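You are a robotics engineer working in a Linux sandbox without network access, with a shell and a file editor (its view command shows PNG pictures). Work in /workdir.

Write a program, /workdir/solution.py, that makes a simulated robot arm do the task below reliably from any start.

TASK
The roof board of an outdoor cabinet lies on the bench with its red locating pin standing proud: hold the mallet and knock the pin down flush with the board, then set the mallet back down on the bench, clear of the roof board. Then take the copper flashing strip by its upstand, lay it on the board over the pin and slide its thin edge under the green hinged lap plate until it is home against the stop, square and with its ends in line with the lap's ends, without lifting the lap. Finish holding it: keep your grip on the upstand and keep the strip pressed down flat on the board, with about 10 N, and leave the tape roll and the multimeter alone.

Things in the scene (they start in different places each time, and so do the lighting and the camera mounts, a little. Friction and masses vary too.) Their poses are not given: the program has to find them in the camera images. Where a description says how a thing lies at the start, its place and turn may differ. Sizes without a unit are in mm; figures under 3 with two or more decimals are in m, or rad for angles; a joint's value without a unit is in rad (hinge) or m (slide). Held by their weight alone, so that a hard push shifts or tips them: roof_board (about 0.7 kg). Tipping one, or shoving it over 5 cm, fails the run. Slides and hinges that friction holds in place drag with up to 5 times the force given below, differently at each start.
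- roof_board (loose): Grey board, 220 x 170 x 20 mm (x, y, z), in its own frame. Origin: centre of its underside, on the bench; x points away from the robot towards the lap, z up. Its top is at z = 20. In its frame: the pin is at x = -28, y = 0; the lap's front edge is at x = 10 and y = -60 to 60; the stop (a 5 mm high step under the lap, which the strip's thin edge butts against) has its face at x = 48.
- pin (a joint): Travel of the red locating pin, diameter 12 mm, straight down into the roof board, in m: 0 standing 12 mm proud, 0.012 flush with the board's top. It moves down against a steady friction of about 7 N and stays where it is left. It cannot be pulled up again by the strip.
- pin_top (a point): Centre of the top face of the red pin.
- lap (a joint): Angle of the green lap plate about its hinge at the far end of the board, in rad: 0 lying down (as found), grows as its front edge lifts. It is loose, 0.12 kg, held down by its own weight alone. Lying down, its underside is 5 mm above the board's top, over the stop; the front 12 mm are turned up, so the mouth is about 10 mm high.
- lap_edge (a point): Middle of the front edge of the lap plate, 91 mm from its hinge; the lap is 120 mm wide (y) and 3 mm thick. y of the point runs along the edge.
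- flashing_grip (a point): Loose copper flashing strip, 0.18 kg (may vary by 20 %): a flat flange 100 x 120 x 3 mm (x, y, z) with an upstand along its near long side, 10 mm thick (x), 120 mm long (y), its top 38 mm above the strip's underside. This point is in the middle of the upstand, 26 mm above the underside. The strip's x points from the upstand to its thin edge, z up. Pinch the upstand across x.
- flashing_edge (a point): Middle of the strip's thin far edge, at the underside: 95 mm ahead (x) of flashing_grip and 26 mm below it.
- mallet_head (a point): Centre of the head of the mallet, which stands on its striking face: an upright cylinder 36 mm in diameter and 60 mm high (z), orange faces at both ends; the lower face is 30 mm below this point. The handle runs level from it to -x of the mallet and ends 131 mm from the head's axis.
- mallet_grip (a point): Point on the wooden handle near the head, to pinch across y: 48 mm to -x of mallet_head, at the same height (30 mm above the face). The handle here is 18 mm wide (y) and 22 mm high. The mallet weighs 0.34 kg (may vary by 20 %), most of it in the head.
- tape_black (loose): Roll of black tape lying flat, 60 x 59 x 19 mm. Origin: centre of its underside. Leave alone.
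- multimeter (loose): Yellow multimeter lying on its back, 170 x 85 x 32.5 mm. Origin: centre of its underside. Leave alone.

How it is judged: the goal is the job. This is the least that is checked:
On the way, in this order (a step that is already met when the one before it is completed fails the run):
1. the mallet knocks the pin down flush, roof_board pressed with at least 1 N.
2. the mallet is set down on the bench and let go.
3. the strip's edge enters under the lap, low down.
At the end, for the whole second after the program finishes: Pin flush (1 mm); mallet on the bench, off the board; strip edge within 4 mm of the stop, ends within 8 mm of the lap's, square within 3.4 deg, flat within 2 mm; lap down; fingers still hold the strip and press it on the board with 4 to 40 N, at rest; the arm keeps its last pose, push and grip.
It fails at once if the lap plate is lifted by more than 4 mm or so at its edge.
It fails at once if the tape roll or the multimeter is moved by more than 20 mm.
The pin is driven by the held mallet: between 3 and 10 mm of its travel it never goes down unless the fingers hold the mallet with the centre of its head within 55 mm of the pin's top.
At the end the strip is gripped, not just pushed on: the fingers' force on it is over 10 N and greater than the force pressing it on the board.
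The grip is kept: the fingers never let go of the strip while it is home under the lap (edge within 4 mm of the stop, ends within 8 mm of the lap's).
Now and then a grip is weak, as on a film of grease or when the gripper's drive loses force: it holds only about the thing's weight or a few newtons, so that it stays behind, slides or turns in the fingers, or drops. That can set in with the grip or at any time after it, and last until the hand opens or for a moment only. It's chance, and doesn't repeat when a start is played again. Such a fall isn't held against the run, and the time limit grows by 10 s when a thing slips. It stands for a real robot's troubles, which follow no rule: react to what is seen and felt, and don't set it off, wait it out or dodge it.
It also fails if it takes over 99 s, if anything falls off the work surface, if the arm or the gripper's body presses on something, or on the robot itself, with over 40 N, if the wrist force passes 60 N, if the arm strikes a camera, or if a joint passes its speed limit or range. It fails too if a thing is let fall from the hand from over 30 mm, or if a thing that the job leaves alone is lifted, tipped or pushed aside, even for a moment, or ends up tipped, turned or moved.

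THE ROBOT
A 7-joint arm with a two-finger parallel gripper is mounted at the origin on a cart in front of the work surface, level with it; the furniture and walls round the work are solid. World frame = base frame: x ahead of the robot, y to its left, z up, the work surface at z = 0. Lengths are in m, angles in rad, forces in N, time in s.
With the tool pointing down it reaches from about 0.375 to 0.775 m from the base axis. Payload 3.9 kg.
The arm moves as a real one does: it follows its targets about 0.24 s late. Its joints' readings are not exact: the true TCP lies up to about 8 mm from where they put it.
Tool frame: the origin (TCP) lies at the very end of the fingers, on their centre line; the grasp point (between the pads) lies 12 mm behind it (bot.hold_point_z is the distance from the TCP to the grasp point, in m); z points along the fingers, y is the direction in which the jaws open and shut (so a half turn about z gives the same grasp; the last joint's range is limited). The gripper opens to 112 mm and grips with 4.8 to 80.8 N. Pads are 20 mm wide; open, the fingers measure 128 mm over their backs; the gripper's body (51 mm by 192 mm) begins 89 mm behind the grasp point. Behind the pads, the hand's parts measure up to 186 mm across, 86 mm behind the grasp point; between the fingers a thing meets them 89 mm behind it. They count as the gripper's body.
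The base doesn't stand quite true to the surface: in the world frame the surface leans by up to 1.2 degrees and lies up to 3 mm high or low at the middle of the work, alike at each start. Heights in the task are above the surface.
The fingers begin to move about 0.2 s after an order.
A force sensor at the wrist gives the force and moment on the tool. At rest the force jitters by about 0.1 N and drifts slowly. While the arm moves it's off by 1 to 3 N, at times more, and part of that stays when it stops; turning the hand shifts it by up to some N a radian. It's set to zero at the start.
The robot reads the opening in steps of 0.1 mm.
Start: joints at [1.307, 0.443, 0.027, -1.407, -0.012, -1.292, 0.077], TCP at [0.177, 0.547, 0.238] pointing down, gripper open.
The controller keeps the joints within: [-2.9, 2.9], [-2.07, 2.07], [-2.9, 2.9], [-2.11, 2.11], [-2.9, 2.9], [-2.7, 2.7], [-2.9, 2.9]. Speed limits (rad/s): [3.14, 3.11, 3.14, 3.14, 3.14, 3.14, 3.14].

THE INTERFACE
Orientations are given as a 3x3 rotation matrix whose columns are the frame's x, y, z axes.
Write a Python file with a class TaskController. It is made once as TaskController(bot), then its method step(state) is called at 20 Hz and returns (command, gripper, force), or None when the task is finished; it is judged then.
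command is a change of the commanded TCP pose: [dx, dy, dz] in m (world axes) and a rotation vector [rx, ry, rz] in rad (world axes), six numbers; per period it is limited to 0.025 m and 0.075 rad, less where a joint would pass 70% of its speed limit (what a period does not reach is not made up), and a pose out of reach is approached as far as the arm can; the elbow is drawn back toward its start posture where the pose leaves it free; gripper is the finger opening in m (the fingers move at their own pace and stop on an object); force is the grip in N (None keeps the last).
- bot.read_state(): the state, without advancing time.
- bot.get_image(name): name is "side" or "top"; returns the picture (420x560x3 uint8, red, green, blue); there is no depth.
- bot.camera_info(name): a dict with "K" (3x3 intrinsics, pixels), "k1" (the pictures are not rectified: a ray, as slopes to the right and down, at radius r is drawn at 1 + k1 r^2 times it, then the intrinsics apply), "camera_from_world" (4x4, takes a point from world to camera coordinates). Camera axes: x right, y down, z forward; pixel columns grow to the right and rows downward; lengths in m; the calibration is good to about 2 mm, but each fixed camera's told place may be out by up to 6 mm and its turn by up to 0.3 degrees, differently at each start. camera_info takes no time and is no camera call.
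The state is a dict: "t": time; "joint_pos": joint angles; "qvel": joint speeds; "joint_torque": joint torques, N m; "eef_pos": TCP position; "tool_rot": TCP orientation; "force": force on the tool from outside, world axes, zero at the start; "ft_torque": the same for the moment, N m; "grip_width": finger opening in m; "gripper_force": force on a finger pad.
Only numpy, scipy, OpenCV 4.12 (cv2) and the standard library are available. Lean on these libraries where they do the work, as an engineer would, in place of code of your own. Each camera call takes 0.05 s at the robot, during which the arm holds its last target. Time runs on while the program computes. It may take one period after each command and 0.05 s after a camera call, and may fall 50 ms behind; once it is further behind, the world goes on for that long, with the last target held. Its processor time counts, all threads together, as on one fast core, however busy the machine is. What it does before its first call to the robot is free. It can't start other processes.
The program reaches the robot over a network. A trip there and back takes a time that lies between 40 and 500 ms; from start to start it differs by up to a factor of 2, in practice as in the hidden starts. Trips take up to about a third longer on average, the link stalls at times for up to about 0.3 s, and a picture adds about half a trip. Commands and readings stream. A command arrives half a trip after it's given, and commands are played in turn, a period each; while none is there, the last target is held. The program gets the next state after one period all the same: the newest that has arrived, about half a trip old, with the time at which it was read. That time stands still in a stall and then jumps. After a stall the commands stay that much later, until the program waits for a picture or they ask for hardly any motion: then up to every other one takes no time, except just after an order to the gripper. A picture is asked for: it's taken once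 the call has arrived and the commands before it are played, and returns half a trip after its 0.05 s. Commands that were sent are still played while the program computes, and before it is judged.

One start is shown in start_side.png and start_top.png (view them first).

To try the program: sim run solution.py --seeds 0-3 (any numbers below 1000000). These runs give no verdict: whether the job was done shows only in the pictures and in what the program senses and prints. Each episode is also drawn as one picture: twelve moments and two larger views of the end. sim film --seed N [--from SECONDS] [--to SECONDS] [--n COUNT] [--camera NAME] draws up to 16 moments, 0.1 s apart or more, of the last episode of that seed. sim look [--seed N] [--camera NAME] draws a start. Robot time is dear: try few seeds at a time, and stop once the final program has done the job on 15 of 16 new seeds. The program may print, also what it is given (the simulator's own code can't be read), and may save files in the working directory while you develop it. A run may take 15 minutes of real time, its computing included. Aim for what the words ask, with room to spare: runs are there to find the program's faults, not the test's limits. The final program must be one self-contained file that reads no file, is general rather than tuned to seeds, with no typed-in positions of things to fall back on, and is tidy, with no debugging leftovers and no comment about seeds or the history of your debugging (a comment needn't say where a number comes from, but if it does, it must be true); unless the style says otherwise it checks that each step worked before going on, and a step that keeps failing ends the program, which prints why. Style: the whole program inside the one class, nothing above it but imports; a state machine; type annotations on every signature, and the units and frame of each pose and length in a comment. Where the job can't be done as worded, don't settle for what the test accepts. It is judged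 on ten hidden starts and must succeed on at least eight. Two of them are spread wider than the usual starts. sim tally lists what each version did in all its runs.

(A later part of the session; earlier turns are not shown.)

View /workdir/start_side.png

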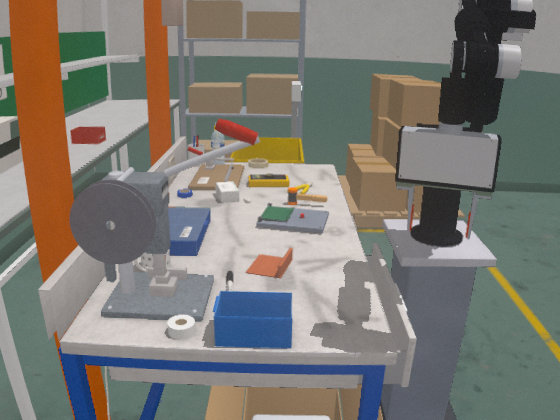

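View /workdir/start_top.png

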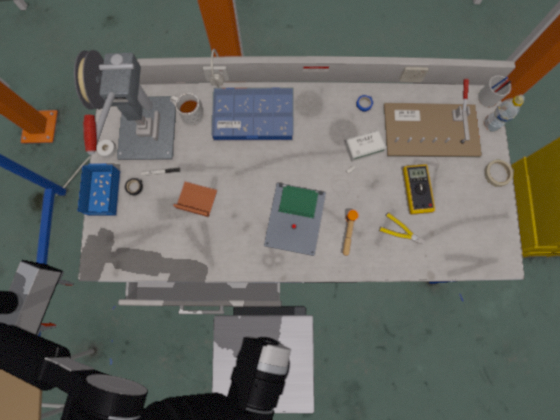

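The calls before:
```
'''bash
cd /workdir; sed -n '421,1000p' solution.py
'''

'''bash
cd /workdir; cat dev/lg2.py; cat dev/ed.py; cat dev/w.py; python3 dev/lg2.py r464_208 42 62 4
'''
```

```text
        return np.mean([r["wrench"] for r in self._recent(count)], axis=0) - self.tare

    def _zero_wrist(self) -> Iterator[None]:
        yield from self._wait(0.15)
        self.tare = self.tare + self._wrench(4)

    def _empty(self) -> bool:
        return self.readings[-1]["width"] < self.THICKNESS[self.thing] - 0.004

    def _grip_lost(self) -> bool:
        return self._empty() or all(r["pad"] < self.firm for r in self._recent(2))

    # ------------------------------------------------------------------ motion

    def _at_height(self, pose: Pose, z: float) -> Pose:
        return pose.moved([0, 0, z - pose.pos[2]])

    def _upright(self, pos: Any, yaw: float) -> Pose:
        return self.identity.moved(pos, [0, 0, yaw])

    def _on_board(self, x: float, y: float, z: float) -> Pose:
        """A pose square with the board, at a point (m) of the board frame."""
        return self.pose["board"].then(self._upright([x, y, z], 0.0))

    def _on_mallet_side(self, pose: Pose) -> float:
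        """Distance (m) from the board's centre line towards the side where the mallet belongs."""
        ys = self.pose["board"].inverse().apply([pose.pos, self.mallet_place.pos])[:, 1]
        return float(ys[0] * np.sign(ys[1]))

    def _mallet_spot(self, spot: tuple[float, float], z: float) -> Pose:
        """Of two mirrored spots (x, |y| and z: m, board frame), the one on the mallet's side."""
        return max((self._on_board(spot[0], side * spot[1], z) for side in (-1, 1)), key=self._on_mallet_side)

    def _ground(self, points: np.ndarray) -> np.ndarray:
        """Height (m) of the bench, the board or the lap at or close beside each point."""
        x, y, _ = self.pose["board"].inverse().apply(points).T
        board = (np.abs(x) < self.BOARD_HALF[0] + 0.012) & (np.abs(y) < self.BOARD_HALF[1] + 0.012)
        return np.where(board & (x > 0.0), self.LAP_TOP, self.BOARD_TOP * board)

    def _apart(self, first: Pose, second: Pose) -> float:
        """Level distance, m."""
        return float(np.linalg.norm((first.pos - second.pos)[:2]))

    def _wrist(self, tool: Pose) -> float:
        """Yaw of the tool from its bearing at the base (rad): about minus the last joint's angle."""
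        return (tool.yaw() - np.arctan2(tool.pos[1], tool.pos[0]) + np.pi) % (2 * np.pi) - np.pi

    def _grasp_pose(self, name: str) -> Pose:
        """The TCP for a pinch that is as upright as the thing allows and clear of the ground.

        Of the two equal grasps, it takes the nearer one that keeps the last joint off its limits,
        here and at the board.
        """
        def cost(grasp: TaskController.Pose) -> tuple[float, float]:
            here, there = (self._wrist(self.pose[n].then(grasp)) for n in (name, "board"))
            return max(abs(here + 0.3), abs(there + 0.3), 2.2), abs(here - self._wrist(self.target))

        down = self.Pose(np.array(self.GRASP[name]), np.diag([1.0, -1.0, -1.0]))
        grasps = [down.moved(0.0, [0, 0, self.JAW_TURN[name] + flip]) for flip in (0.0, np.pi)]
        tool = self.pose[name].then(min(grasps, key=cost))
        lean = np.arctan2(tool.rot[2, 0], -tool.rot[2, 2])
        tool = tool.swung(tool.apply([0, 0, -0.014]), -lean * tool.rot[:, 1])
        tips = tool.apply(self._box((-0.01, 0.01), self.OPENING / 2 + 0.008, (0.0,)))
        return tool.moved([0, 0, max((self._ground(tips) + 0.010 - tips[:, 2]).max(), 0.0)])

    def _wait(self, seconds: float) -> Iterator[None]:
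        for _ in range(round(seconds / self.PERIOD)):
            yield

    def _move(self, goal: Pose, speed: float = 0.3) -> Iterator[None]:
        """Ease the TCP to a pose on an arc round the base, at a mean speed in m/s."""
        def coordinates(pose: TaskController.Pose) -> np.ndarray:
            """Radius, azimuth, height, and the yaw relative to the azimuth."""
            x, y, z = pose.pos
            return np.array([np.hypot(x, y), np.arctan2(y, x), z, self._wrist(pose)])

        start = self.target
        first, change = coordinates(start), coordinates(goal) - coordinates(start)
        spin = np.array([0, 0, change[1] + change[3]])
        tilt = Rotation.from_matrix(start.moved(0.0, spin).rot.T @ goal.rot).as_rotvec()
        length = np.linalg.norm(change[:3] * [1.0, first[0] + max(change[0], 0.0), 1.0])
        seconds = max(length / speed, abs(spin[2]) / 0.8, abs(change[3]) / 0.8, np.linalg.norm(tilt) / 0.4, 0.2)
        count = int(np.ceil(seconds / self.PERIOD))
        for part in 0.5 - 0.5 * np.cos(np.pi * np.arange(1, count + 1) / count):
            radius, azimuth, z, _ = first + part * change
            rot = start.moved(0.0, part * spin).rot @ Rotation.from_rotvec(part * tilt).as_matrix()
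            self.target = self.Pose(np.array([radius * np.cos(azimuth), radius * np.sin(azimuth), z]), rot)
            yield

    def _move_held(self, goal: Pose, speed: float) -> Iterator[None]:
        """Bring the held thing to a pose."""
        yield from self._move(goal.then(self.in_hand.inverse()), speed)

    def _carry(self, goal: Pose) -> Iterator[None]:
        """Raise the held thing to the goal's height, then take it there."""
        rise = goal.pos[2] - self.target.then(self.in_hand).pos[2]
        if rise > 0.003:
            yield from self._move(self.target.moved([0, 0, rise]), speed=0.07)
        yield from self._move_held(goal, speed=0.16)

    def _settle(self) -> Iterator[None]:
        """Wait until the arm is seen at rest on its target.

        Motion that the robot's limits cut short is not made up, so if the arm rests elsewhere,
        touching nothing, the next command is counted from where it really is.
        """
        for count in range(80):
            yield
            still = all(r["speed"] < 0.022 for r in self._recent(2))
            if still and np.linalg.norm(self.tool.pos - self.target.pos) < 0.0025:
                return
            if count == 45 and still and self._wrench(2)[2] < 4.5:
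                self.sent = self.bench.then(self.tool)

    def _put_down(self) -> Generator[None, None, Pose | None]:
        """Lower a badly held thing on to the nearest flat place; None if it has dropped.

        The grip is eased, so that a thing which has slid or turned gives way when it lands.
        """
        if self._empty():
            return None
        here = self.target.then(self.in_hand)
        if self.thing == "strip":
            places = [self._on_board(self.LAY_X - 0.008, 0.0, self.BOARD_TOP)]
        else:
            places = [self._mallet_spot(self.PARKING, self.BOARD_TOP), self._mallet_spot(self.BESIDE, 0.0)]
        place = min([self.picked] + places, key=lambda p: self._apart(p, here))
        self.grip = float(np.clip(self.readings[-1]["pad"], self.LOOSE_GRIP, self.GRIP[self.thing] / 3))
        if self._apart(place, here) > 0.004:
            skim = self._apart(here, self.pose["board"]) > 0.12 and self.thing == "mallet"
            yield from self._carry(self._at_height(place, max(here.pos[2], self.SKIM_Z if skim else self.CARRY_Z)))
        for height in (0.012, 0.0):
            if self.target.then(self.in_hand).pos[2] > place.pos[2] + height + 0.003:
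                yield from self._settle()
                if self._empty():
                    return None
                if height == 0.0:
                    self.grip = self.LOOSE_GRIP
                yield from self._move_held(place.moved([0, 0, height]), speed=0.04)
        yield from self._settle()
        return place

    def _release(self) -> Iterator[None]:
        self.holding = False
        self.opening = self.OPENING
        for _ in range(40):
            yield
            if self.readings[-1]["width"] > self.THICKNESS[self.thing] + 0.012:
                return

    def _touch_down(self, depth: float, force: float = 2.5) -> Check:
        """Sink by up to depth (m) until a force (N) is felt.

        The target never leads the measured TCP by more than 2.6 mm, which bounds the contact
        force however late the readings come.
        """
        lowest = self.target.pos[2] - depth
        for _ in range(300):
            if self._wrench(2)[2] > force:
                self.target = self._at_height(self.target, self.tool.pos[2] - 0.001)
                return True
            if self.tool.pos[2] < lowest:
                break
            z = max(self.target.pos[2] - 0.005 * self.PERIOD, self.tool.pos[2] - 0.0026)
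            self.target = self._at_height(self.target, z)
            yield
        return False

    def _blow(self, bottom: float, raised: float) -> Generator[None, None, tuple[float, float]]:
        """One stroke between two TCP heights (m). Gives the height reached and the force there (N)."""
        stroke: list[dict[str, Any]] = []  # the readings since the hand was seen raised

        def record() -> None:
            if self.fresh and (stroke or self.tool.pos[2] > raised - 0.006):
                stroke.append(self.readings[-1])

        for _ in chain(self._move(self._at_height(self.target, bottom), speed=0.1), self._wait(0.45),
                       self._move(self._at_height(self.target, raised), speed=0.08)):
            yield
            record()
        for _ in range(60):
            lowest = min((r["z"] for r in stroke), default=raised)
            if lowest < raised - 0.009 and self.tool.pos[2] > lowest + 0.002:
                break
            yield
            record()
        forces = [r["wrench"][2] - self.tare[2] for r in stroke if r["z"] < lowest + 0.0005]
        return lowest, float(np.percentile(forces or [0.0], 80))

    def _pressure_centre(self) -> np.ndarray:
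        """Where the strip's pressure on the board is centred: x and y, m, strip frame."""
        strip = self.tool.then(self.in_hand)
        wrench = self._wrench(3)
        lever = self.tool.apply(self.SENSOR) - strip.pos
        moment = (wrench[3:] + np.cross(lever, wrench[:3])) @ strip.rot
        return np.array([-moment[1], moment[0]]) / max(wrench[2], 2.5)

    def _swing_strip(self, turn: Any) -> None:
        """Turn the strip about the middle of its thin edge: rotation vector, rad, strip frame."""
        strip = self.target.then(self.in_hand)
        self.target = self.target.swung(strip.pos, strip.rot @ turn)

    def _level_edge(self) -> None:
        """One period of rolling the strip away from a corner that bears alone."""
        sideways = self._pressure_centre()[1]
        excess = np.clip(sideways - np.clip(sideways, -0.03, 0.03), -0.03, 0.03)
        self._swing_strip([0.25 * excess * self.PERIOD * self.fresh, 0.0, 0.0])

    def _bear(self, force: float) -> None:
        """One period of keeping the thin edge pressed on the board with a force (N), all along it.

        The grip is springy in pitch, so the edge's force can be steered despite the delay,
        which the force of the whole strip lying flat cannot.
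        """
        self._level_edge()
        if self.fresh:
            felt = self._wrench(2)[2]
            shortfall = max(np.clip(felt, force, force + 1.5) - felt, -2.0)
            self.target = self.target.moved([0, 0, -0.8 * shortfall / self.EDGE_STIFFNESS * self.PERIOD])

    def _sunk(self) -> bool:
        """The fingers have slid down the upstand."""
        return self.tool.pos[2] < self.lowest_z

    def _lower_upstand(self) -> Check:
        """Sink slowly, levelling the strip once its edge is loaded, until the upstand's foot bears too."""
        def moment() -> float:
            """Of the pressure about the thin edge, N m."""
            return -self._pressure_centre()[0] * max(self._wrench(3)[2], 2.5)

        self.lowest_z = self.tool.pos[2] - 0.005
        unloaded = float(np.clip(moment(), -0.05, 0.1))
        for _ in range(260):
            force = self._wrench(2)[2]
            if force > 5.0 and moment() - unloaded > 0.22 or force > 2 * self.HOLD_FORCE:
                self.lowest_z = self.tool.pos[2] - 0.002
                return True
            if self._sunk():
                break
            if self.fresh and force < self.EDGE_FORCE:
                self.target = self.target.moved([0, 0, -0.0008 * self.PERIOD])
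            elif self.fresh:
                self._swing_strip([0.0, -0.005 * self.PERIOD, 0.0])
            self._level_edge()
            yield
        return False

    def _raise_upstand(self) -> Iterator[None]:
        """Back from lying flat to bearing lightly on the thin edge."""
        for _ in range(15):
            self._swing_strip([0.0, 1.5 * self.NOSE_DOWN / 15, 0.0])
            yield
        for _ in range(30):
            self._bear(self.SLIDE_FORCE)
            yield

    def _hold_pressure(self) -> Check:
        """Trim the force on the flat strip until it stays near HOLD_FORCE.

        Too much is eased off by pulling up against the joints' friction, too little is made up by
        pitching the thin edge down. The target then rests at the height of the flat strip.
        """
        flat = rest = self.tool.pos[2]  # TCP heights, m
        pull, steady = 0.0, 0  # m; readings
        for _ in range(200):
            force = self._wrench(2)[2]
            steady = steady + self.fresh if 0.75 <= force / self.HOLD_FORCE <= 1.4 else 0
            if force > 1.4 * self.HOLD_FORCE:
                pull += self.fresh * (0.003 if pull < 0.002 else 0.001) * self.PERIOD
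                rest = min(self.tool.pos[2], flat + 0.0006)
            else:
                pull = 0.0
            if force < 0.75 * self.HOLD_FORCE and self.fresh:
                self._swing_strip([0.0, 0.005 * self.PERIOD, 0.0])
            self.target = self._at_height(self.target, rest + 0.0003 + min(pull, 0.007))
            if steady >= 16 or self._sunk():
                break
            yield
        return not self._sunk()

    def _slide(self, gap: float, speed: float) -> Check:
        """Slide the strip (m/s) into line with the lap, its thin edge a gap (m) short of the stop."""
        ahead, left, turn = self._laid_error(self.target)
        ahead -= gap
        count = int(np.ceil(max(np.hypot(ahead, left) / speed, abs(turn) / 0.05) / self.PERIOD))
        for index in range(count + 8):
            if index < count:
                self._swing_strip([0.0, 0.0, turn / count])
                self.target = self.target.moved(self.pose["board"].rot @ [ahead, left, 0.0] / count)
            self._bear(self.SLIDE_FORCE)
            yield
            if self._sunk():
                return False
        return True

    # ------------------------------------------------------------------ looking

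    def _look(self) -> Iterator[None]:
        """Let the arm catch up with its target, then take both pictures."""
        yield from self._wait(0.3)
        self._photograph("top", "side")
        yield

    def _track_board(self) -> None:
        """Follow the loose board: first as if barely moved, then as if shoved."""
        for spread, search in ((0.3 * self.LYING, 3), (2 * self.LYING, 10)):
            pose, share = self._fit("board", self.pose["board"], spread, search)
< truncated lines 308-337 >
... = self._at_height(self.tool.then(self.in_hand), self.BOARD_TOP)
        seen, share = self._fit("strip", guess, self.ON_EDGE, 3)
        if share > 0.5:
            self.in_hand = self.tool.inverse().then(seen)
        return share > 0.5

    # ------------------------------------------------------------------ vision

    def _box(self, xs: tuple[float, ...], half_y: float, zs: tuple[float, ...]) -> np.ndarray:
        """Corners of a box, m."""
        return np.array(list(product(xs, (-half_y, half_y), zs)))

    def _cylinder(self, x: float, radius: float, zs: tuple[float, float]) -> np.ndarray:
        """Points on the rims of an upright cylinder, m."""
        angles = np.linspace(0, 2 * np.pi, 16, endpoint=False)
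        return np.array([(x + radius * np.cos(a), radius * np.sin(a), z) for a in angles for z in zs])

    def _make_shapes(self) -> dict[str, list[tuple[str | None, np.ndarray]]]:
        """Each thing as convex parts (m, its own frame), with the colour map that shows their edges."""
        lip = np.vstack([self._box((0.022,), 0.06, (0.025, 0.028)), self._box((0.010,), 0.06, (0.030, 0.033))])
        return {
            "board": [("green", self._box((0.022, 0.105), 0.06, (0.025, 0.028))),
                      ("green", lip),
                      ("red", self._cylinder(self.PIN_X, 0.006, (0.020, 0.032)))],
            "mallet": [("red", self._cylinder(0.0, 0.018, (0.048, 0.060))),
                       ("red", self._cylinder(0.0, 0.018, (0.0, 0.010))),
                       (None, self._cylinder(0.0, 0.017, (0.010, 0.048))),
                       ("warm", self._box((-0.131, -0.017), 0.009, (0.020, 0.040)))],
            "strip": [("warm", self._box((-0.100, 0.0), 0.06, (0.0, 0.003))),
                      ("warm", self._box((-0.100, -0.090), 0.06, (0.0, 0.038)))],
        }

    def _project(self, camera: str, points: np.ndarray, view: Pose | None = None) -> np.ndarray:
        """Bench-frame points (m) as pixels."""
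        points = (view or self.view[camera]).apply(points)
        return cv2.projectPoints(points, np.zeros(3), np.zeros(3), *self.lens[camera])[0][:, 0]

    def _unproject(self, pixels: np.ndarray, z: float) -> np.ndarray:
        """Pixels of the top picture as bench-frame points at a height, m."""
        slopes = cv2.undistortPoints(np.asarray(pixels, float).reshape(-1, 1, 2), *self.lens["top"])[:, 0]
        eye = self.view["top"].inverse()
        rays = np.c_[slopes, np.ones(len(slopes))] @ eye.rot.T
        return eye.pos + rays * ((z - eye.pos[2]) / rays[:, 2:])

    def _photograph(self, *cameras: str) -> None:
        """Take pictures, balance them on the pale bench and split them into colour maps."""
        bench = np.mgrid[0.35:0.7:15j, -0.45:0.45:30j, 0:0:1j].reshape(3, -1).T
        for camera in cameras:
            image = self.bot.get_image(camera).astype(np.float32)
            u, v = self._project(camera, bench).round().astype(int).T
            samples = image[v.clip(0, image.shape[0] - 1), u.clip(0, image.shape[1] - 1)]
            brightness = samples.sum(axis=1)
            image /= np.median(samples[brightness >= np.percentile(brightness, 65)], axis=0)
            red, green, blue = cv2.split(image)
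            self.shots[camera] = {
                "warm": red - blue, "red": red - green, "green": green - red,
                "light": cv2.max(cv2.max(red, green), blue),
                "hue": cv2.cvtColor(image, cv2.COLOR_RGB2HSV)[..., 0],  # degrees
            }

    def _sample(self, camera: str, colour: str, pixels: np.ndarray) -> np.ndarray:
        return map_coordinates(self.shots[camera][colour], [pixels[..., 1], pixels[..., 0]], order=1)

    def _hull(self, camera: str, points: np.ndarray) -> np.ndarray:
        return cv2.convexHull(self._project(camera, points).astype(np.float32))

    def _obstacles(self, camera: str, name: str) -> list[np.ndarray]:
        """Outlines (px) of what may hide a thing: the gripper's body, the fingers and the lap."""
        half_span = self.readings[-1]["width"] / 2 + 0.018
        solids = [self.tool.apply(self._box((-0.034, 0.034), 0.104, (-0.19, -0.095))),
                  self.tool.apply(self._box((-0.018, 0.018), half_span, (-0.095, 0.005)))]
        if name == "strip" and self.lowest_z is not None:
            solids.append(self.pose["board"].apply(self._box((0.006, 0.105), 0.066, (0.020, 0.033))))
        return [self._hull(camera, solid) for solid in solids]

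    def _outline(self, camera: str, name: str, pose: Pose) -> Iterator[tuple[str, np.ndarray, np.ndarray]]:
        """Per part: its colour, points on the visible silhouette (m, thing's frame), their normals."""
        parts = self.shapes[name]
        hulls = [self._hull(camera, pose.apply(corners)) for _, corners in parts]
        obstacles = self._obstacles(camera, name)
        for index, (colour, corners) in enumerate(parts):
            if colour is None:
                continue
            pixels = self._project(camera, pose.apply(corners))
            ring = cv2.convexHull(pixels.astype(np.float32), returnPoints=False)[:, 0]
            covers = obstacles + hulls[:index] + hulls[index + 1:]
            points, normals = [], []
            for a, b in zip(ring, np.roll(ring, -1)):
                run = pixels[b] - pixels[a]
                length = np.linalg.norm(run)
                if length < 0.5:
                    continue
                normal = np.array([run[1], -run[0]]) / length
                count = max(1, int(length))
                along = (np.arange(count) + 0.5) / count
                for t in along[1:-1] if count > 6 else along:
                    outside = tuple(map(float, pixels[a] + t * run + normal))
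                    if all(cv2.pointPolygonTest(cover, outside, True) < -0.5 for cover in covers):
                        points.append(corners[a] + t * (corners[b] - corners[a]))
                        normals.append(normal)
            if points:
                yield colour, np.array(points), np.array(normals)

    def _find_edges(self, camera: str, name: str, pose: Pose, search: int) -> Edges:
        """Shift the outline onto the picture's colour edges by up to search px, then refine each point."""
        parts = [(colour, points, normals, self._project(camera, pose.apply(points)))
                 for colour, points, normals in self._outline(camera, name, pose)]
        shifts = np.mgrid[-search:search + 1, -search:search + 1].reshape(2, -1).T
        score = -0.01 * (shifts ** 2).sum(axis=1)
        for colour, _, normals, pixels in parts:
            inside, outside = pixels + shifts[:, None] - normals, pixels + shifts[:, None] + normals
            contrast = self._sample(camera, colour, inside) - self._sample(camera, colour, outside)
            lit = self._sample(camera, "light", outside + normals) > 0.25
            score += (contrast.clip(-0.3, 0.3) * lit).sum(axis=1)
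        shift = shifts[score.argmax()]

        steps = np.arange(-3.5, 3.51, 0.25)  # px along the normals
        found, expected = [(np.zeros((0, 3)), np.zeros((0, 2)), np.zeros((0, 2)))], 0
        for colour, points, normals, pixels in parts:
            pixels = pixels + shift
            line = pixels[:, None] + steps[:, None] * normals[:, None]
            profile = self._sample(camera, colour, line)
            purity = profile / (self._sample(camera, "light", line) + 0.15)  # little changed by shadows
            middle = (purity[:, :-6] - purity[:, 6:]).argmax(axis=1).clip(3, len(steps) - 10) + 3
            window = np.take_along_axis(profile, middle[:, None] + np.arange(-6, 7), axis=1)
            high, low = window[:, 0], window[:, -1]
            filled = ((window - low[:, None]) / np.maximum(high - low, 1e-3)[:, None]).clip(0, 1)
            offset = steps[middle] - 1.5 + 0.25 * (filled.sum(axis=1) - 0.5) + self.EDGE_INSET[camera]
            pixels = pixels + offset[:, None] * normals
            lit = self._sample(camera, "light", pixels + 2 * normals) > 0.25  # not the black arm
            good = lit & (high - low > 0.08) & (low < 0.45 * high)
            found.append((points[good], normals[good], pixels[good]))
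            expected += (lit & (good | (profile[:, -1] < 0.12))).sum()  # not against its own colour
        points, normals, pixels = (np.concatenate(column) for column in zip(*found))
        return self.Edges(points, normals, pixels, len(points) / max(expected, 15))

    def _misfit(self, camera: str, edges: Edges, pose: Pose, view: Pose | None = None) -> np.ndarray:
        """Distances (px) from the projected outline to the edges found, with outliers played down."""
        if len(edges.points) < 8:
            return np.zeros(0)
        error = ((self._project(camera, pose.apply(edges.points), view) - edges.pixels) * edges.normals).sum(axis=1)
        return 0.4 * np.arcsinh(error / 0.4)

    def _fit(self, name: str, guess: Pose, spread: np.ndarray, search: int,
             cameras: tuple[str, ...] = ("top", "side")) -> tuple[Pose, float]:
        """The pose whose outline best matches the pictures, and the share of the outline that does."""
        def pose_of(x: np.ndarray) -> TaskController.Pose:
            return guess.moved(x[:3] * spread[:3], x[3:] * spread[3:])

        def residuals(x: np.ndarray) -> np.ndarray:
            return np.concatenate([x] + [self._misfit(c, edges[c], pose_of(x)) for c in cameras])

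        x = np.zeros(6)
        for reach in (search, 1, 0):
            edges = {c: self._find_edges(c, name, pose_of(x), reach) for c in cameras}
            x = least_squares(residuals, x, method="lm", xtol=1e-3, ftol=1e-3).x
        last = cameras[-1]
        close = np.abs(self._misfit(last, edges[last], pose_of(x))) < 0.55
        return pose_of(x), edges[last].share * close.sum() / max(len(close), 1)

    def _blobs(self, mask: np.ndarray) -> list[np.ndarray]:
        """Pixels of each patch of a top-picture mask that lies within the arm's reach."""
        count, labels, stats, centres = cv2.connectedComponentsWithStats(mask.astype(np.uint8))
        places = self._unproject(centres, 0.02)
        within = (places[:, 0] > 0.22) & (np.hypot(places[:, 0], places[:, 1]) < 0.8)
        return [np.argwhere(labels == i)[:, ::-1] for i in range(1, count)
                if within[i] and stats[i, cv2.CC_STAT_AREA] >= 4]

    def _detect_board(self) -> Pose | None:
        """The board from the green lap and the red pin in front of it."""
        shot = self.shots["top"]
        laps = self._blobs((shot["hue"] > 110) & (shot["hue"] < 175) & (shot["green"] > 0.1))
        pins = self._blobs(((shot["hue"] > 340) | (shot["hue"] < 12)) & (shot["red"] > 0.15))
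        fits = []
        for lap_pixels, pin_pixels in product(laps, pins):
            lap = self._unproject(lap_pixels.mean(axis=0), 0.028)[0, :2]
            pin = self._unproject(pin_pixels.mean(axis=0), 0.030)[0, :2]
            distance = np.linalg.norm(lap - pin)
            if len(lap_pixels) > 300 and 0.07 < distance < 0.10:
                axis = (lap - pin) / distance
                guess = self._upright([*(pin - self.PIN_X * axis), 0.0], np.arctan2(axis[1], axis[0]))
                fits.append(self._fit("board", guess, self.LYING, 3, ("top",)))
        return self._best(fits)

    def _detect(self, name: str, fallen: bool) -> Pose | None:
        """The mallet or the strip from an orange patch of its size; a fallen one may lie tilted."""
        # Patch length and width ranges, patch height, patch centre's x in the thing's frame: m.
        lengths, widths, z, centre_x, ways = {
            "mallet": ((0.10, 0.20), (0.015, 0.08), 0.04, -0.056, 2),
            "strip": ((0.10, 0.16), (0.08, 0.14), 0.01, -0.050, 4),
        }[name]
        shot = self.shots["top"]
        mask = (shot["hue"] > 5) & (shot["hue"] < 46) & (shot["warm"] > 0.17)
        fits = []
        for pixels in self._blobs(cv2.morphologyEx(mask.astype(np.uint8), cv2.MORPH_CLOSE, np.ones((3, 3)))):
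            centre, size, degrees = cv2.minAreaRect(self._unproject(pixels, z)[:, :2].astype(np.float32))
            if not (lengths[0] < max(size) < lengths[1] and widths[0] < min(size) < widths[1]):
                continue
            long_axis = np.radians(degrees + 90 * (size[1] > size[0]))
            for yaw in long_axis + 2 * np.pi * np.arange(ways) / ways:
                guess = self._upright([*centre, 0.0], yaw).then(self._upright([-centre_x, 0, 0], 0.0))
                if fallen:
                    fits.append(self._fit(name, guess.moved([0, 0, 0.01]), self.ANYHOW, 6))
                else:
                    fits.append(self._fit(name, guess, self.LYING, 3, ("top",)))
        if fallen:
            fits = [(p, share) for p, share in fits if share > 0.75 and p.rot[2, 2] > 0.87 and p.pos[2] > -0.005]
        return self._best(fits)

    def _flatten(self, pose: Pose) -> Pose:
        """A thing seen nearly flat on the bench or the board is flat on it."""
        level = self.BOARD_TOP * (pose.pos[2] > self.BOARD_TOP / 2)
        tilt = np.linalg.norm(pose.rot[:2, 2])
        if tilt > {"mallet": 0.15, "strip": 0.045}[self.thing] or abs(pose.pos[2] - level) > 0.007:
            return pose
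        return self._fit(self.thing, self._upright([*pose.pos[:2], level], pose.yaw()), self.LYING, 2)[0]

    def _best(self, fits: list[tuple[Pose, float]]) -> Pose | None:
        pose, share = max(fits, key=lambda fit: fit[1], default=(None, 0.0))
        return pose if share > 0.55 else None

    def _calibrate(self) -> None:
        """Adjust the bench frame, both cameras and the three things together to fit both pictures."""
        told, first = dict(self.view), dict(self.pose)
        camera_spread = np.array([0.003] * 3 + [0.0025] * 3)  # m, rad

        def unpack(x: np.ndarray) -> tuple[TaskController.Pose, dict, dict]:
            middle = self._upright([0.5, 0.0, 0.0], 0.0)  # of the work: m, world frame
            bench = middle.moved([0, 0, 0.002 * x[0]], [0.012 * x[1], 0.012 * x[2], 0]).then(middle.inverse())
            views = {c: told[c].inverse().moved(*np.split(e * camera_spread, 2)).inverse().then(bench)
                     for c, e in zip(told, x[3:15].reshape(2, 6))}
            poses = {n: first[n].moved([0.05 * e[0], 0.05 * e[1], 0], [0, 0, 0.1 * e[2]])
                     for n, e in zip(first, x[15:].reshape(3, 3))}
            return bench, views, poses

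        def residuals(x: np.ndarray) -> np.ndarray:
            _, views, poses = unpack(x)
            return np.concatenate([x] + [self._misfit(c, e, poses[n], views[c]) for (c, n), e in edges.items()])

        x = np.zeros(24)
        for search in (9, 1):
            edges = {(c, n): self._find_edges(c, n, self.pose[n], search) for c, n in product(told, first)}
            x = least_squares(residuals, x, method="lm", xtol=1e-3, ftol=1e-3).x
            self.bench, self.view, self.pose = unpack(x)
```

```text
import sys,pickle,numpy as np
np.set_printoptions(precision=1,suppress=True,linewidth=220,floatmode='fixed')
log,ims=pickle.load(open('data/%s.pkl'%sys.argv[1],'rb'))
for l in [l for l in log if float(sys.argv[2])<l['t']<float(sys.argv[3])][::int(sys.argv[4])]:
    print(l['tag'],'%.2f'%l['t'],l['p']*1e3,(l['eef_pos']-l['p'])*1e3,'F',l['force'],'cop',l['cop']*1e3,'%.2f %.2f'%tuple(l['tilt']),'%.1f %.0f'%(l['grip_width']*1e3,l['gripper_force']))
import re
s=open('/workdir/solution.py').read()
def rep(a,b):
    global s
    assert s.count(a)==1,(s.count(a),a)
    s=s.replace(a,b)
def method(name,new):
    global s
    m=re.search(r'    def %s\(.*?(?=\n    def |\n    # -----|\Z)'%name,s,re.S);assert m,name
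    s=s[:m.start()]+(new.strip('\n')+'\n' if new else '')+s[m.end()+(0 if new else 1):]
def save(): open('/workdir/solution.py','w').write(s)
import sys,pickle,json,os,numpy as np
sys.path.insert(0,'/workdir');sys.dont_write_bytecode=True
import solution
from scipy.spatial.transform import Rotation as Ro
np.set_printoptions(precision=1,suppress=True,linewidth=200)
FAULT=json.load(open('/workdir/dev/fault.json')) if os.path.exists('/workdir/dev/fault.json') else None
class B:
    def __init__(s,b): s.b=b;s.last={}
    def camera_info(s,c): return s.b.camera_info(c)
    def get_image(s,c): s.last[c]=s.b.get_image(c);return s.last[c]
class TaskController(solution.TaskController):
    def __init__(s,bot):
        s.B=B(bot);super().__init__(s.B);s.log=[];s.fits=[];s.t0=0;s.weak=0;s.line=[]
    def step(s,st):
        r=super().step(st)
        s.log.append(dict(t=st['t'],tag=s.state,thing=s.thing,p=s.target.pos,eef_pos=s.tool.pos,force=s._wrench(1)[:3],ft_torque=s._wrench(1)[3:],grip_width=st['grip_width'],gripper_force=st['gripper_force'],q=st['joint_pos'],cop=s._pressure_centre(),tilt=np.degrees(s.target.then(s.in_hand).rot[2,:2])))
        if FAULT and r is not None and 'mallet' in s.pose:
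            f=min(FAULT,key=lambda f:abs(f[0]-s.mallet_place.pos[0]*1e3)+abs(f[1]-abs(s.mallet_place.pos[1])*1e3))[2:]
            if s.weak==0 and s.state==f[0] and s.thing==f[1] and st['t']>s.t0+f[2]: s.weak=1;print('  INJECT',f,'%.1f'%st['t'])
            if s.weak==1 and r[1]>.03: s.weak=2
            if s.weak==1:
                s.weakn=getattr(s,'weakn',0)+1
                r=(r[0],r[1] if len(f)<4 else (f[3] if s.weakn<14 else r[1]),4.8)
        if 'mallet' in s.pose and len(s.log)%10==0 and FAULT: pickle.dump((s.log,[]),open('/workdir/data/t%d.pkl'%(s.mallet_place.pos[0]*1e3),'wb'))
        if r is None:
            n='r%d_%d'%(s.mallet_place.pos[0]*1e3,abs(s.mallet_place.pos[1])*1e3);print(' '.join(s.line));print('LOG',n,'q7 %.2f'%max(abs(l['q'][6]) for l in s.log))
            pickle.dump((s.log,s.fits),open('/workdir/data/%s.pkl'%n,'wb'))
        return r
    def _enter(s,n):
        s.t0=s.readings[-1]['t'];s.line.append('%s@%.0f'%(n,s.t0));super()._enter(n)
    def _fit(s,name,guess,spread,search,cameras=('top','side')):
        p,sh=super()._fit(name,guess,spread,search,cameras)
        if s.state!='survey':
            s.fits.append(dict(name=name,state=s.state,t=s.readings[-1]['t'],guess=tuple(guess),pose=tuple(p),spread=spread,search=search,ims=dict(s.B.last),view={k:tuple(v) for k,v in s.view.items()},lens=s.lens,tool=tuple(s.tool),width=s.readings[-1]['width'],board=tuple(s.pose['board']),bz=s.lowest_z,share=sh))
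            d=(p.pos-guess.pos)*1e3
            if name!='board' or abs(d).max()>1.2 or sh<.6: print('  %.1f %s %s'%(s.readings[-1]['t'],s.state,name),d,np.degrees(Ro.from_matrix(p.rot@guess.rot.T).as_rotvec()),'%.2f'%sh)
        return p,sh
    def _blow(s,b,r):
        z,f=yield from super()._blow(b,r);print('  blow cmd %.1f reached %.1f F %.1f'%((r-.012-b)*1e3,(r-.012-z)*1e3,f));return z,f
    def _touch_down(s,*d):
        z=s.tool.pos[2];r=yield from super()._touch_down(*d);print('  touch after %.1f'%((z-s.tool.pos[2])*1e3));return r
    def _pin_redness(s):
        r=super()._pin_redness();print('  red %.1f'%r);return r
    def _look_at_laid(s):
        e=yield from super()._look_at_laid()
        print('     err',np.array(s._laid_error(s.tool))*[1e3,1e3,57.3],'F',s._wrench(4)[:3],'cop',s._pressure_centre()*1e3,'tilt',np.degrees(s.target.then(s.grasp).rot[2,:2]))
        return e
    def _retry(s,why,st):
        print('  pad',[round(r['pad'],1) for r in s._recent(4)],'w',[round(r['width']*1e3,1) for r in s._recent(4)],'Fz %.1f'%s._wrench(4)[2]);return super()._retry(why,st)
insert 42.05 [473.6  17.0  36.2] [-1.7  0.4  0.8] F [ 0.2 -0.3  0.6] cop [-31.2   6.3] -0.92 0.50 9.7 60
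insert 42.23 [473.6  17.0  36.2] [-0.7  0.1  0.1] F [-0.7  0.3  4.2] cop [-22.7   5.6] -0.92 0.50 9.7 60
insert 43.42 [474.5  16.8  36.3] [ 0.1  0.2 -0.8] F [-2.5 -0.5  9.4] cop [-6.2 18.8] -0.54 0.53 9.7 60
insert 43.62 [475.6  16.5  36.4] [-1.0  0.5 -0.8] F [-2.2 -0.5  9.4] cop [-5.1 24.0] -0.54 0.54 9.7 60
insert 43.83 [476.8  16.3  36.4] [-1.8  0.7 -0.9] F [-2.0 -0.4  9.4] cop [-5.0 18.8] -0.54 0.54 9.7 60
insert 44.01 [478.0  16.1  36.5] [-2.5  0.8 -1.1] F [-2.0  0.2  9.9] cop [-4.0 18.2] -0.54 0.54 9.7 60
insert 44.22 [479.1  15.8  36.6] [-3.0  0.8 -1.3] F [-2.0  0.5 10.3] cop [-3.2 16.0] -0.54 0.54 9.7 60
insert 44.39 [480.3  15.6  36.7] [-3.7  0.8 -1.5] F [-3.0  0.5 12.2] cop [-10.8  17.0] -0.53 0.54 9.7 61
insert 44.62 [481.5  15.4  36.8] [-4.1  0.7 -1.6] F [-3.6  1.2 15.7] cop [-25.6  13.2] -0.53 0.54 9.7 61
insert 44.62 [482.6  15.1  36.8] [-5.3  0.9 -1.6] F [-3.7  1.3 15.8] cop [-27.0  11.5] -0.53 0.54 9.7 61
insert 45.01 [483.8  14.9  36.8] [-4.5  0.5 -1.7] F [-3.7  0.7 15.7] cop [-27.5  11.6] -0.53 0.54 9.7 61
insert 45.22 [484.1  14.8  36.9] [-4.0  0.4 -1.7] F [-3.8  0.6 15.0] cop [-26.3  11.1] -0.53 0.54 9.7 61
insert 45.40 [484.1  14.8  37.0] [-3.0  0.1 -1.8] F [-3.4  0.6 15.0] cop [-28.9  12.8] -0.53 0.54 9.7 61
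insert 45.61 [484.2  14.8  37.1] [-1.9 -0.1 -1.9] F [-3.9  0.5 15.3] cop [-27.6  13.8] -0.53 0.54 9.7 61
press 45.77 [484.3  14.8  35.9] [-1.8 -0.2 -0.8] F [-5.0  0.6 15.0] cop [-28.1  11.6] -0.53 0.54 9.7 61
press 46.02 [484.3  14.8  35.5] [-1.6 -0.5 -0.2] F [-7.4 -0.6 12.4] cop [-10.5  15.3] -0.53 0.54 9.7 61
press 46.23 [484.3  14.8  35.5] [-1.4 -0.6  0.0] F [-9.4 -1.4 12.6] cop [-9.9 17.6] -0.53 0.54 9.7 61
press 46.39 [484.3  14.8  35.6] [-1.4 -0.7 -0.4] F [-12.7  -1.7  15.3] cop [-10.5  16.9] -0.53 0.54 9.8 61
press 46.62 [484.3  14.8  36.2] [-1.4 -0.7 -1.1] F [-11.0  -1.7  18.4] cop [-28.0  15.8] -0.53 0.54 9.8 61
press 46.78 [484.3  14.8  36.8] [-1.4 -0.7 -1.6] F [-10.2  -1.6  18.0] cop [-29.7  16.3] -0.53 0.54 9.8 61
press 47.02 [484.3  14.8  37.4] [-1.4 -0.7 -2.3] F [-8.3 -1.7 15.7] cop [-25.0  14.2] -0.53 0.54 9.8 61
press 47.21 [484.3  14.8  35.5] [-1.4 -0.7 -0.2] F [-7.4 -2.4 12.9] cop [-8.0 19.8] -0.53 0.54 9.8 61
press 47.39 [484.3  14.8  35.5] [-1.3 -0.7  0.1] F [-7.4 -2.2 11.7] cop [-6.9 20.7] -0.53 0.54 9.7 61
press 47.62 [484.3  14.8  35.5] [-1.2 -0.7  0.6] F [-7.7 -2.0 10.3] cop [-9.2 22.1] -0.53 0.54 9.7 60
press 47.80 [484.3  14.8  35.5] [-1.3 -0.6  0.4] F [-7.2 -2.2 11.6] cop [-10.5  21.6] -0.53 0.54 9.7 60
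press 47.98 [484.3  14.8  35.5] [-1.5 -0.6 -0.2] F [-7.9 -2.0 13.2] cop [-10.7  17.3] -0.53 0.54 9.8 61
press 48.23 [484.3  14.8  35.5] [-1.5 -0.6 -0.3] F [-8.6 -1.2 16.3] cop [-27.7  13.9] -0.53 0.54 9.8 61
press 49.41 [484.3  14.8  35.6] [-1.5 -0.6 -0.4] F [-8.5 -1.5 16.8] cop [-27.0  15.6] -0.17 0.56 9.8 61
press 49.61 [484.3  14.8  36.2] [-1.5 -0.6 -1.1] F [-8.4 -1.5 16.8] cop [-27.0  15.4] -0.17 0.56 9.8 61
press 49.81 [484.3  14.8  36.8] [-1.5 -0.6 -1.6] F [-7.8 -1.4 15.9] cop [-25.1  14.7] -0.17 0.56 9.8 61
press 50.01 [484.3  14.8  35.5] [-1.5 -0.6 -0.3] F [-7.7 -1.6 13.3] cop [-14.1  17.8] -0.17 0.56 9.8 61
press 50.22 [484.3  14.8  35.5] [-1.4 -0.6  0.1] F [-8.2 -1.6 12.4] cop [-8.5 18.2] -0.17 0.56 9.7 61
press 50.41 [484.3  14.8  35.5] [-1.3 -0.6  0.3] F [-7.6 -1.8 11.7] cop [-11.9  20.7] -0.17 0.56 9.7 61
press 50.62 [484.3  14.8  35.5] [-1.4 -0.6 -0.1] F [-7.5 -1.7 12.5] cop [-12.3  17.5] -0.17 0.56 9.8 61
press 50.76 [484.3  14.8  35.5] [-1.5 -0.6 -0.3] F [-8.2 -1.6 13.8] cop [-11.5  19.0] -0.17 0.56 9.8 61
press 51.02 [484.3  14.8  35.5] [-1.5 -0.6 -0.3] F [-8.3 -1.3 15.8] cop [-27.4  14.4] -0.17 0.56 9.8 61
press 52.09 [484.3  14.8  35.5] [-1.5 -0.6 -0.4] F [-8.6 -1.1 16.5] cop [-25.7  14.0] 0.13 0.58 9.8 61
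press 52.28 [484.3  14.8  35.8] [-1.5 -0.6 -0.6] F [-8.5 -1.4 16.7] cop [-25.6  15.3] 0.13 0.58 9.8 61
press 52.48 [484.3  14.8  36.4] [-1.5 -0.6 -1.2] F [-8.4 -1.3 16.6] cop [-25.8  15.1] 0.13 0.58 9.8 61
press 52.65 [484.3  14.8  37.0] [-1.5 -0.6 -1.8] F [-8.3 -1.0 16.3] cop [-24.8  14.6] 0.13 0.58 9.8 61
press 52.89 [484.3  14.8  35.5] [-1.5 -0.6 -0.2] F [-7.6 -1.5 13.0] cop [-9.3 16.3] 0.13 0.58 9.8 61
press 53.08 [484.3  14.8  35.5] [-1.4 -0.6  0.1] F [-8.1 -2.0 12.4] cop [-7.8 21.3] 0.13 0.58 9.8 61
press 53.26 [484.3  14.8  35.5] [-1.3 -0.6  0.4] F [-7.9 -1.7 11.6] cop [-11.8  16.7] 0.13 0.58 9.7 61
press 53.48 [484.3  14.8  35.5] [-1.4 -0.6  0.1] F [-7.5 -1.6 12.4] cop [-10.7  17.2] 0.13 0.58 9.8 61
press 53.68 [484.3  14.8  35.5] [-1.4 -0.6 -0.2] F [-7.7 -1.5 12.9] cop [-12.1  15.1] 0.13 0.58 9.8 61
press 53.89 [484.3  14.8  35.5] [-1.5 -0.6 -0.3] F [-8.8 -1.3 16.0] cop [-16.0  16.3] 0.13 0.58 9.8 61
press 55.00 [484.3  14.8  35.6] [-1.5 -0.6 -0.4] F [-8.7 -1.3 16.9] cop [-24.9  14.4] 0.32 0.59 9.8 61
press 55.16 [484.3  14.8  36.2] [-1.5 -0.6 -1.1] F [-8.8 -1.1 16.9] cop [-25.0  13.9] 0.32 0.59 9.8 61
press 55.34 [484.3  14.8  36.8] [-1.5 -0.6 -1.6] F [-8.5 -1.4 16.5] cop [-23.9  16.1] 0.32 0.59 9.8 61
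press 55.60 [484.3  14.8  35.5] [-1.4 -0.6 -0.2] F [-7.9 -1.7 13.2] cop [-9.3 20.0] 0.32 0.59 9.8 61
press 55.81 [484.3  14.8  35.5] [-1.3 -0.6  0.1] F [-8.4 -1.4 12.6] cop [-10.6  18.0] 0.32 0.59 9.7 61
press 55.99 [484.3  14.8  35.5] [-1.3 -0.6  0.2] F [-7.3 -1.8 12.1] cop [-10.3  19.2] 0.32 0.59 9.7 61
press 56.19 [484.3  14.8  35.5] [-1.4 -0.6 -0.1] F [-7.9 -1.6 12.4] cop [-3.6 16.7] 0.32 0.59 9.8 61
press 56.40 [484.3  14.8  35.5] [-1.4 -0.6 -0.2] F [-8.1 -1.5 12.9] cop [-7.3 17.8] 0.32 0.59 9.8 61
press 56.58 [484.3  14.8  35.5] [-1.5 -0.6 -0.3] F [-8.3 -1.4 14.3] cop [-9.9 14.6] 0.32 0.59 9.8 61
press 57.56 [484.3  14.8  35.6] [-1.5 -0.6 -0.4] F [-9.0 -1.1 17.4] cop [-26.5  13.6] 0.46 0.60 9.8 61
press 57.77 [484.3  14.8  36.2] [-1.5 -0.6 -1.1] F [-9.1 -1.1 17.7] cop [-29.4  14.1] 0.46 0.60 9.8 61
press 57.98 [484.3  14.8  36.8] [-1.5 -0.6 -1.6] F [-10.6  -0.7  20.0] cop [-32.6  12.8] 0.46 0.60 9.8 61
press 58.16 [484.3  14.8  35.5] [-1.4 -0.6 -0.3] F [-8.1 -1.4 13.2] cop [-16.5  16.1] 0.46 0.60 9.8 61
press 58.38 [484.3  14.8  35.5] [-1.3 -0.6  0.0] F [-8.4 -1.5 12.7] cop [-13.3  20.6] 0.46 0.60 9.8 61
press 58.58 [484.3  14.8  35.5] [-1.3 -0.6  0.2] F [-8.1 -1.6 11.9] cop [-12.7  19.8] 0.46 0.60 9.7 61
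press 58.76 [484.3  14.8  35.5] [-1.3 -0.6  0.1] F [-7.4 -1.8 11.9] cop [-10.3  19.9] 0.46 0.60 9.7 61
press 58.98 [484.3  14.8  35.5] [-1.4 -0.6 -0.0] F [-7.5 -1.8 12.5] cop [-12.7  20.7] 0.46 0.60 9.8 61
press 59.17 [484.3  14.8  35.5] [-1.4 -0.6 -0.1] F [-7.8 -1.5 12.8] cop [-10.0  16.5] 0.46 0.60 9.8 61
press 60.14 [484.3  14.8  35.5] [-1.4 -0.6 -0.3] F [-7.8 -1.5 13.8] cop [-12.9  16.6] 0.55 0.61 9.8 61
```

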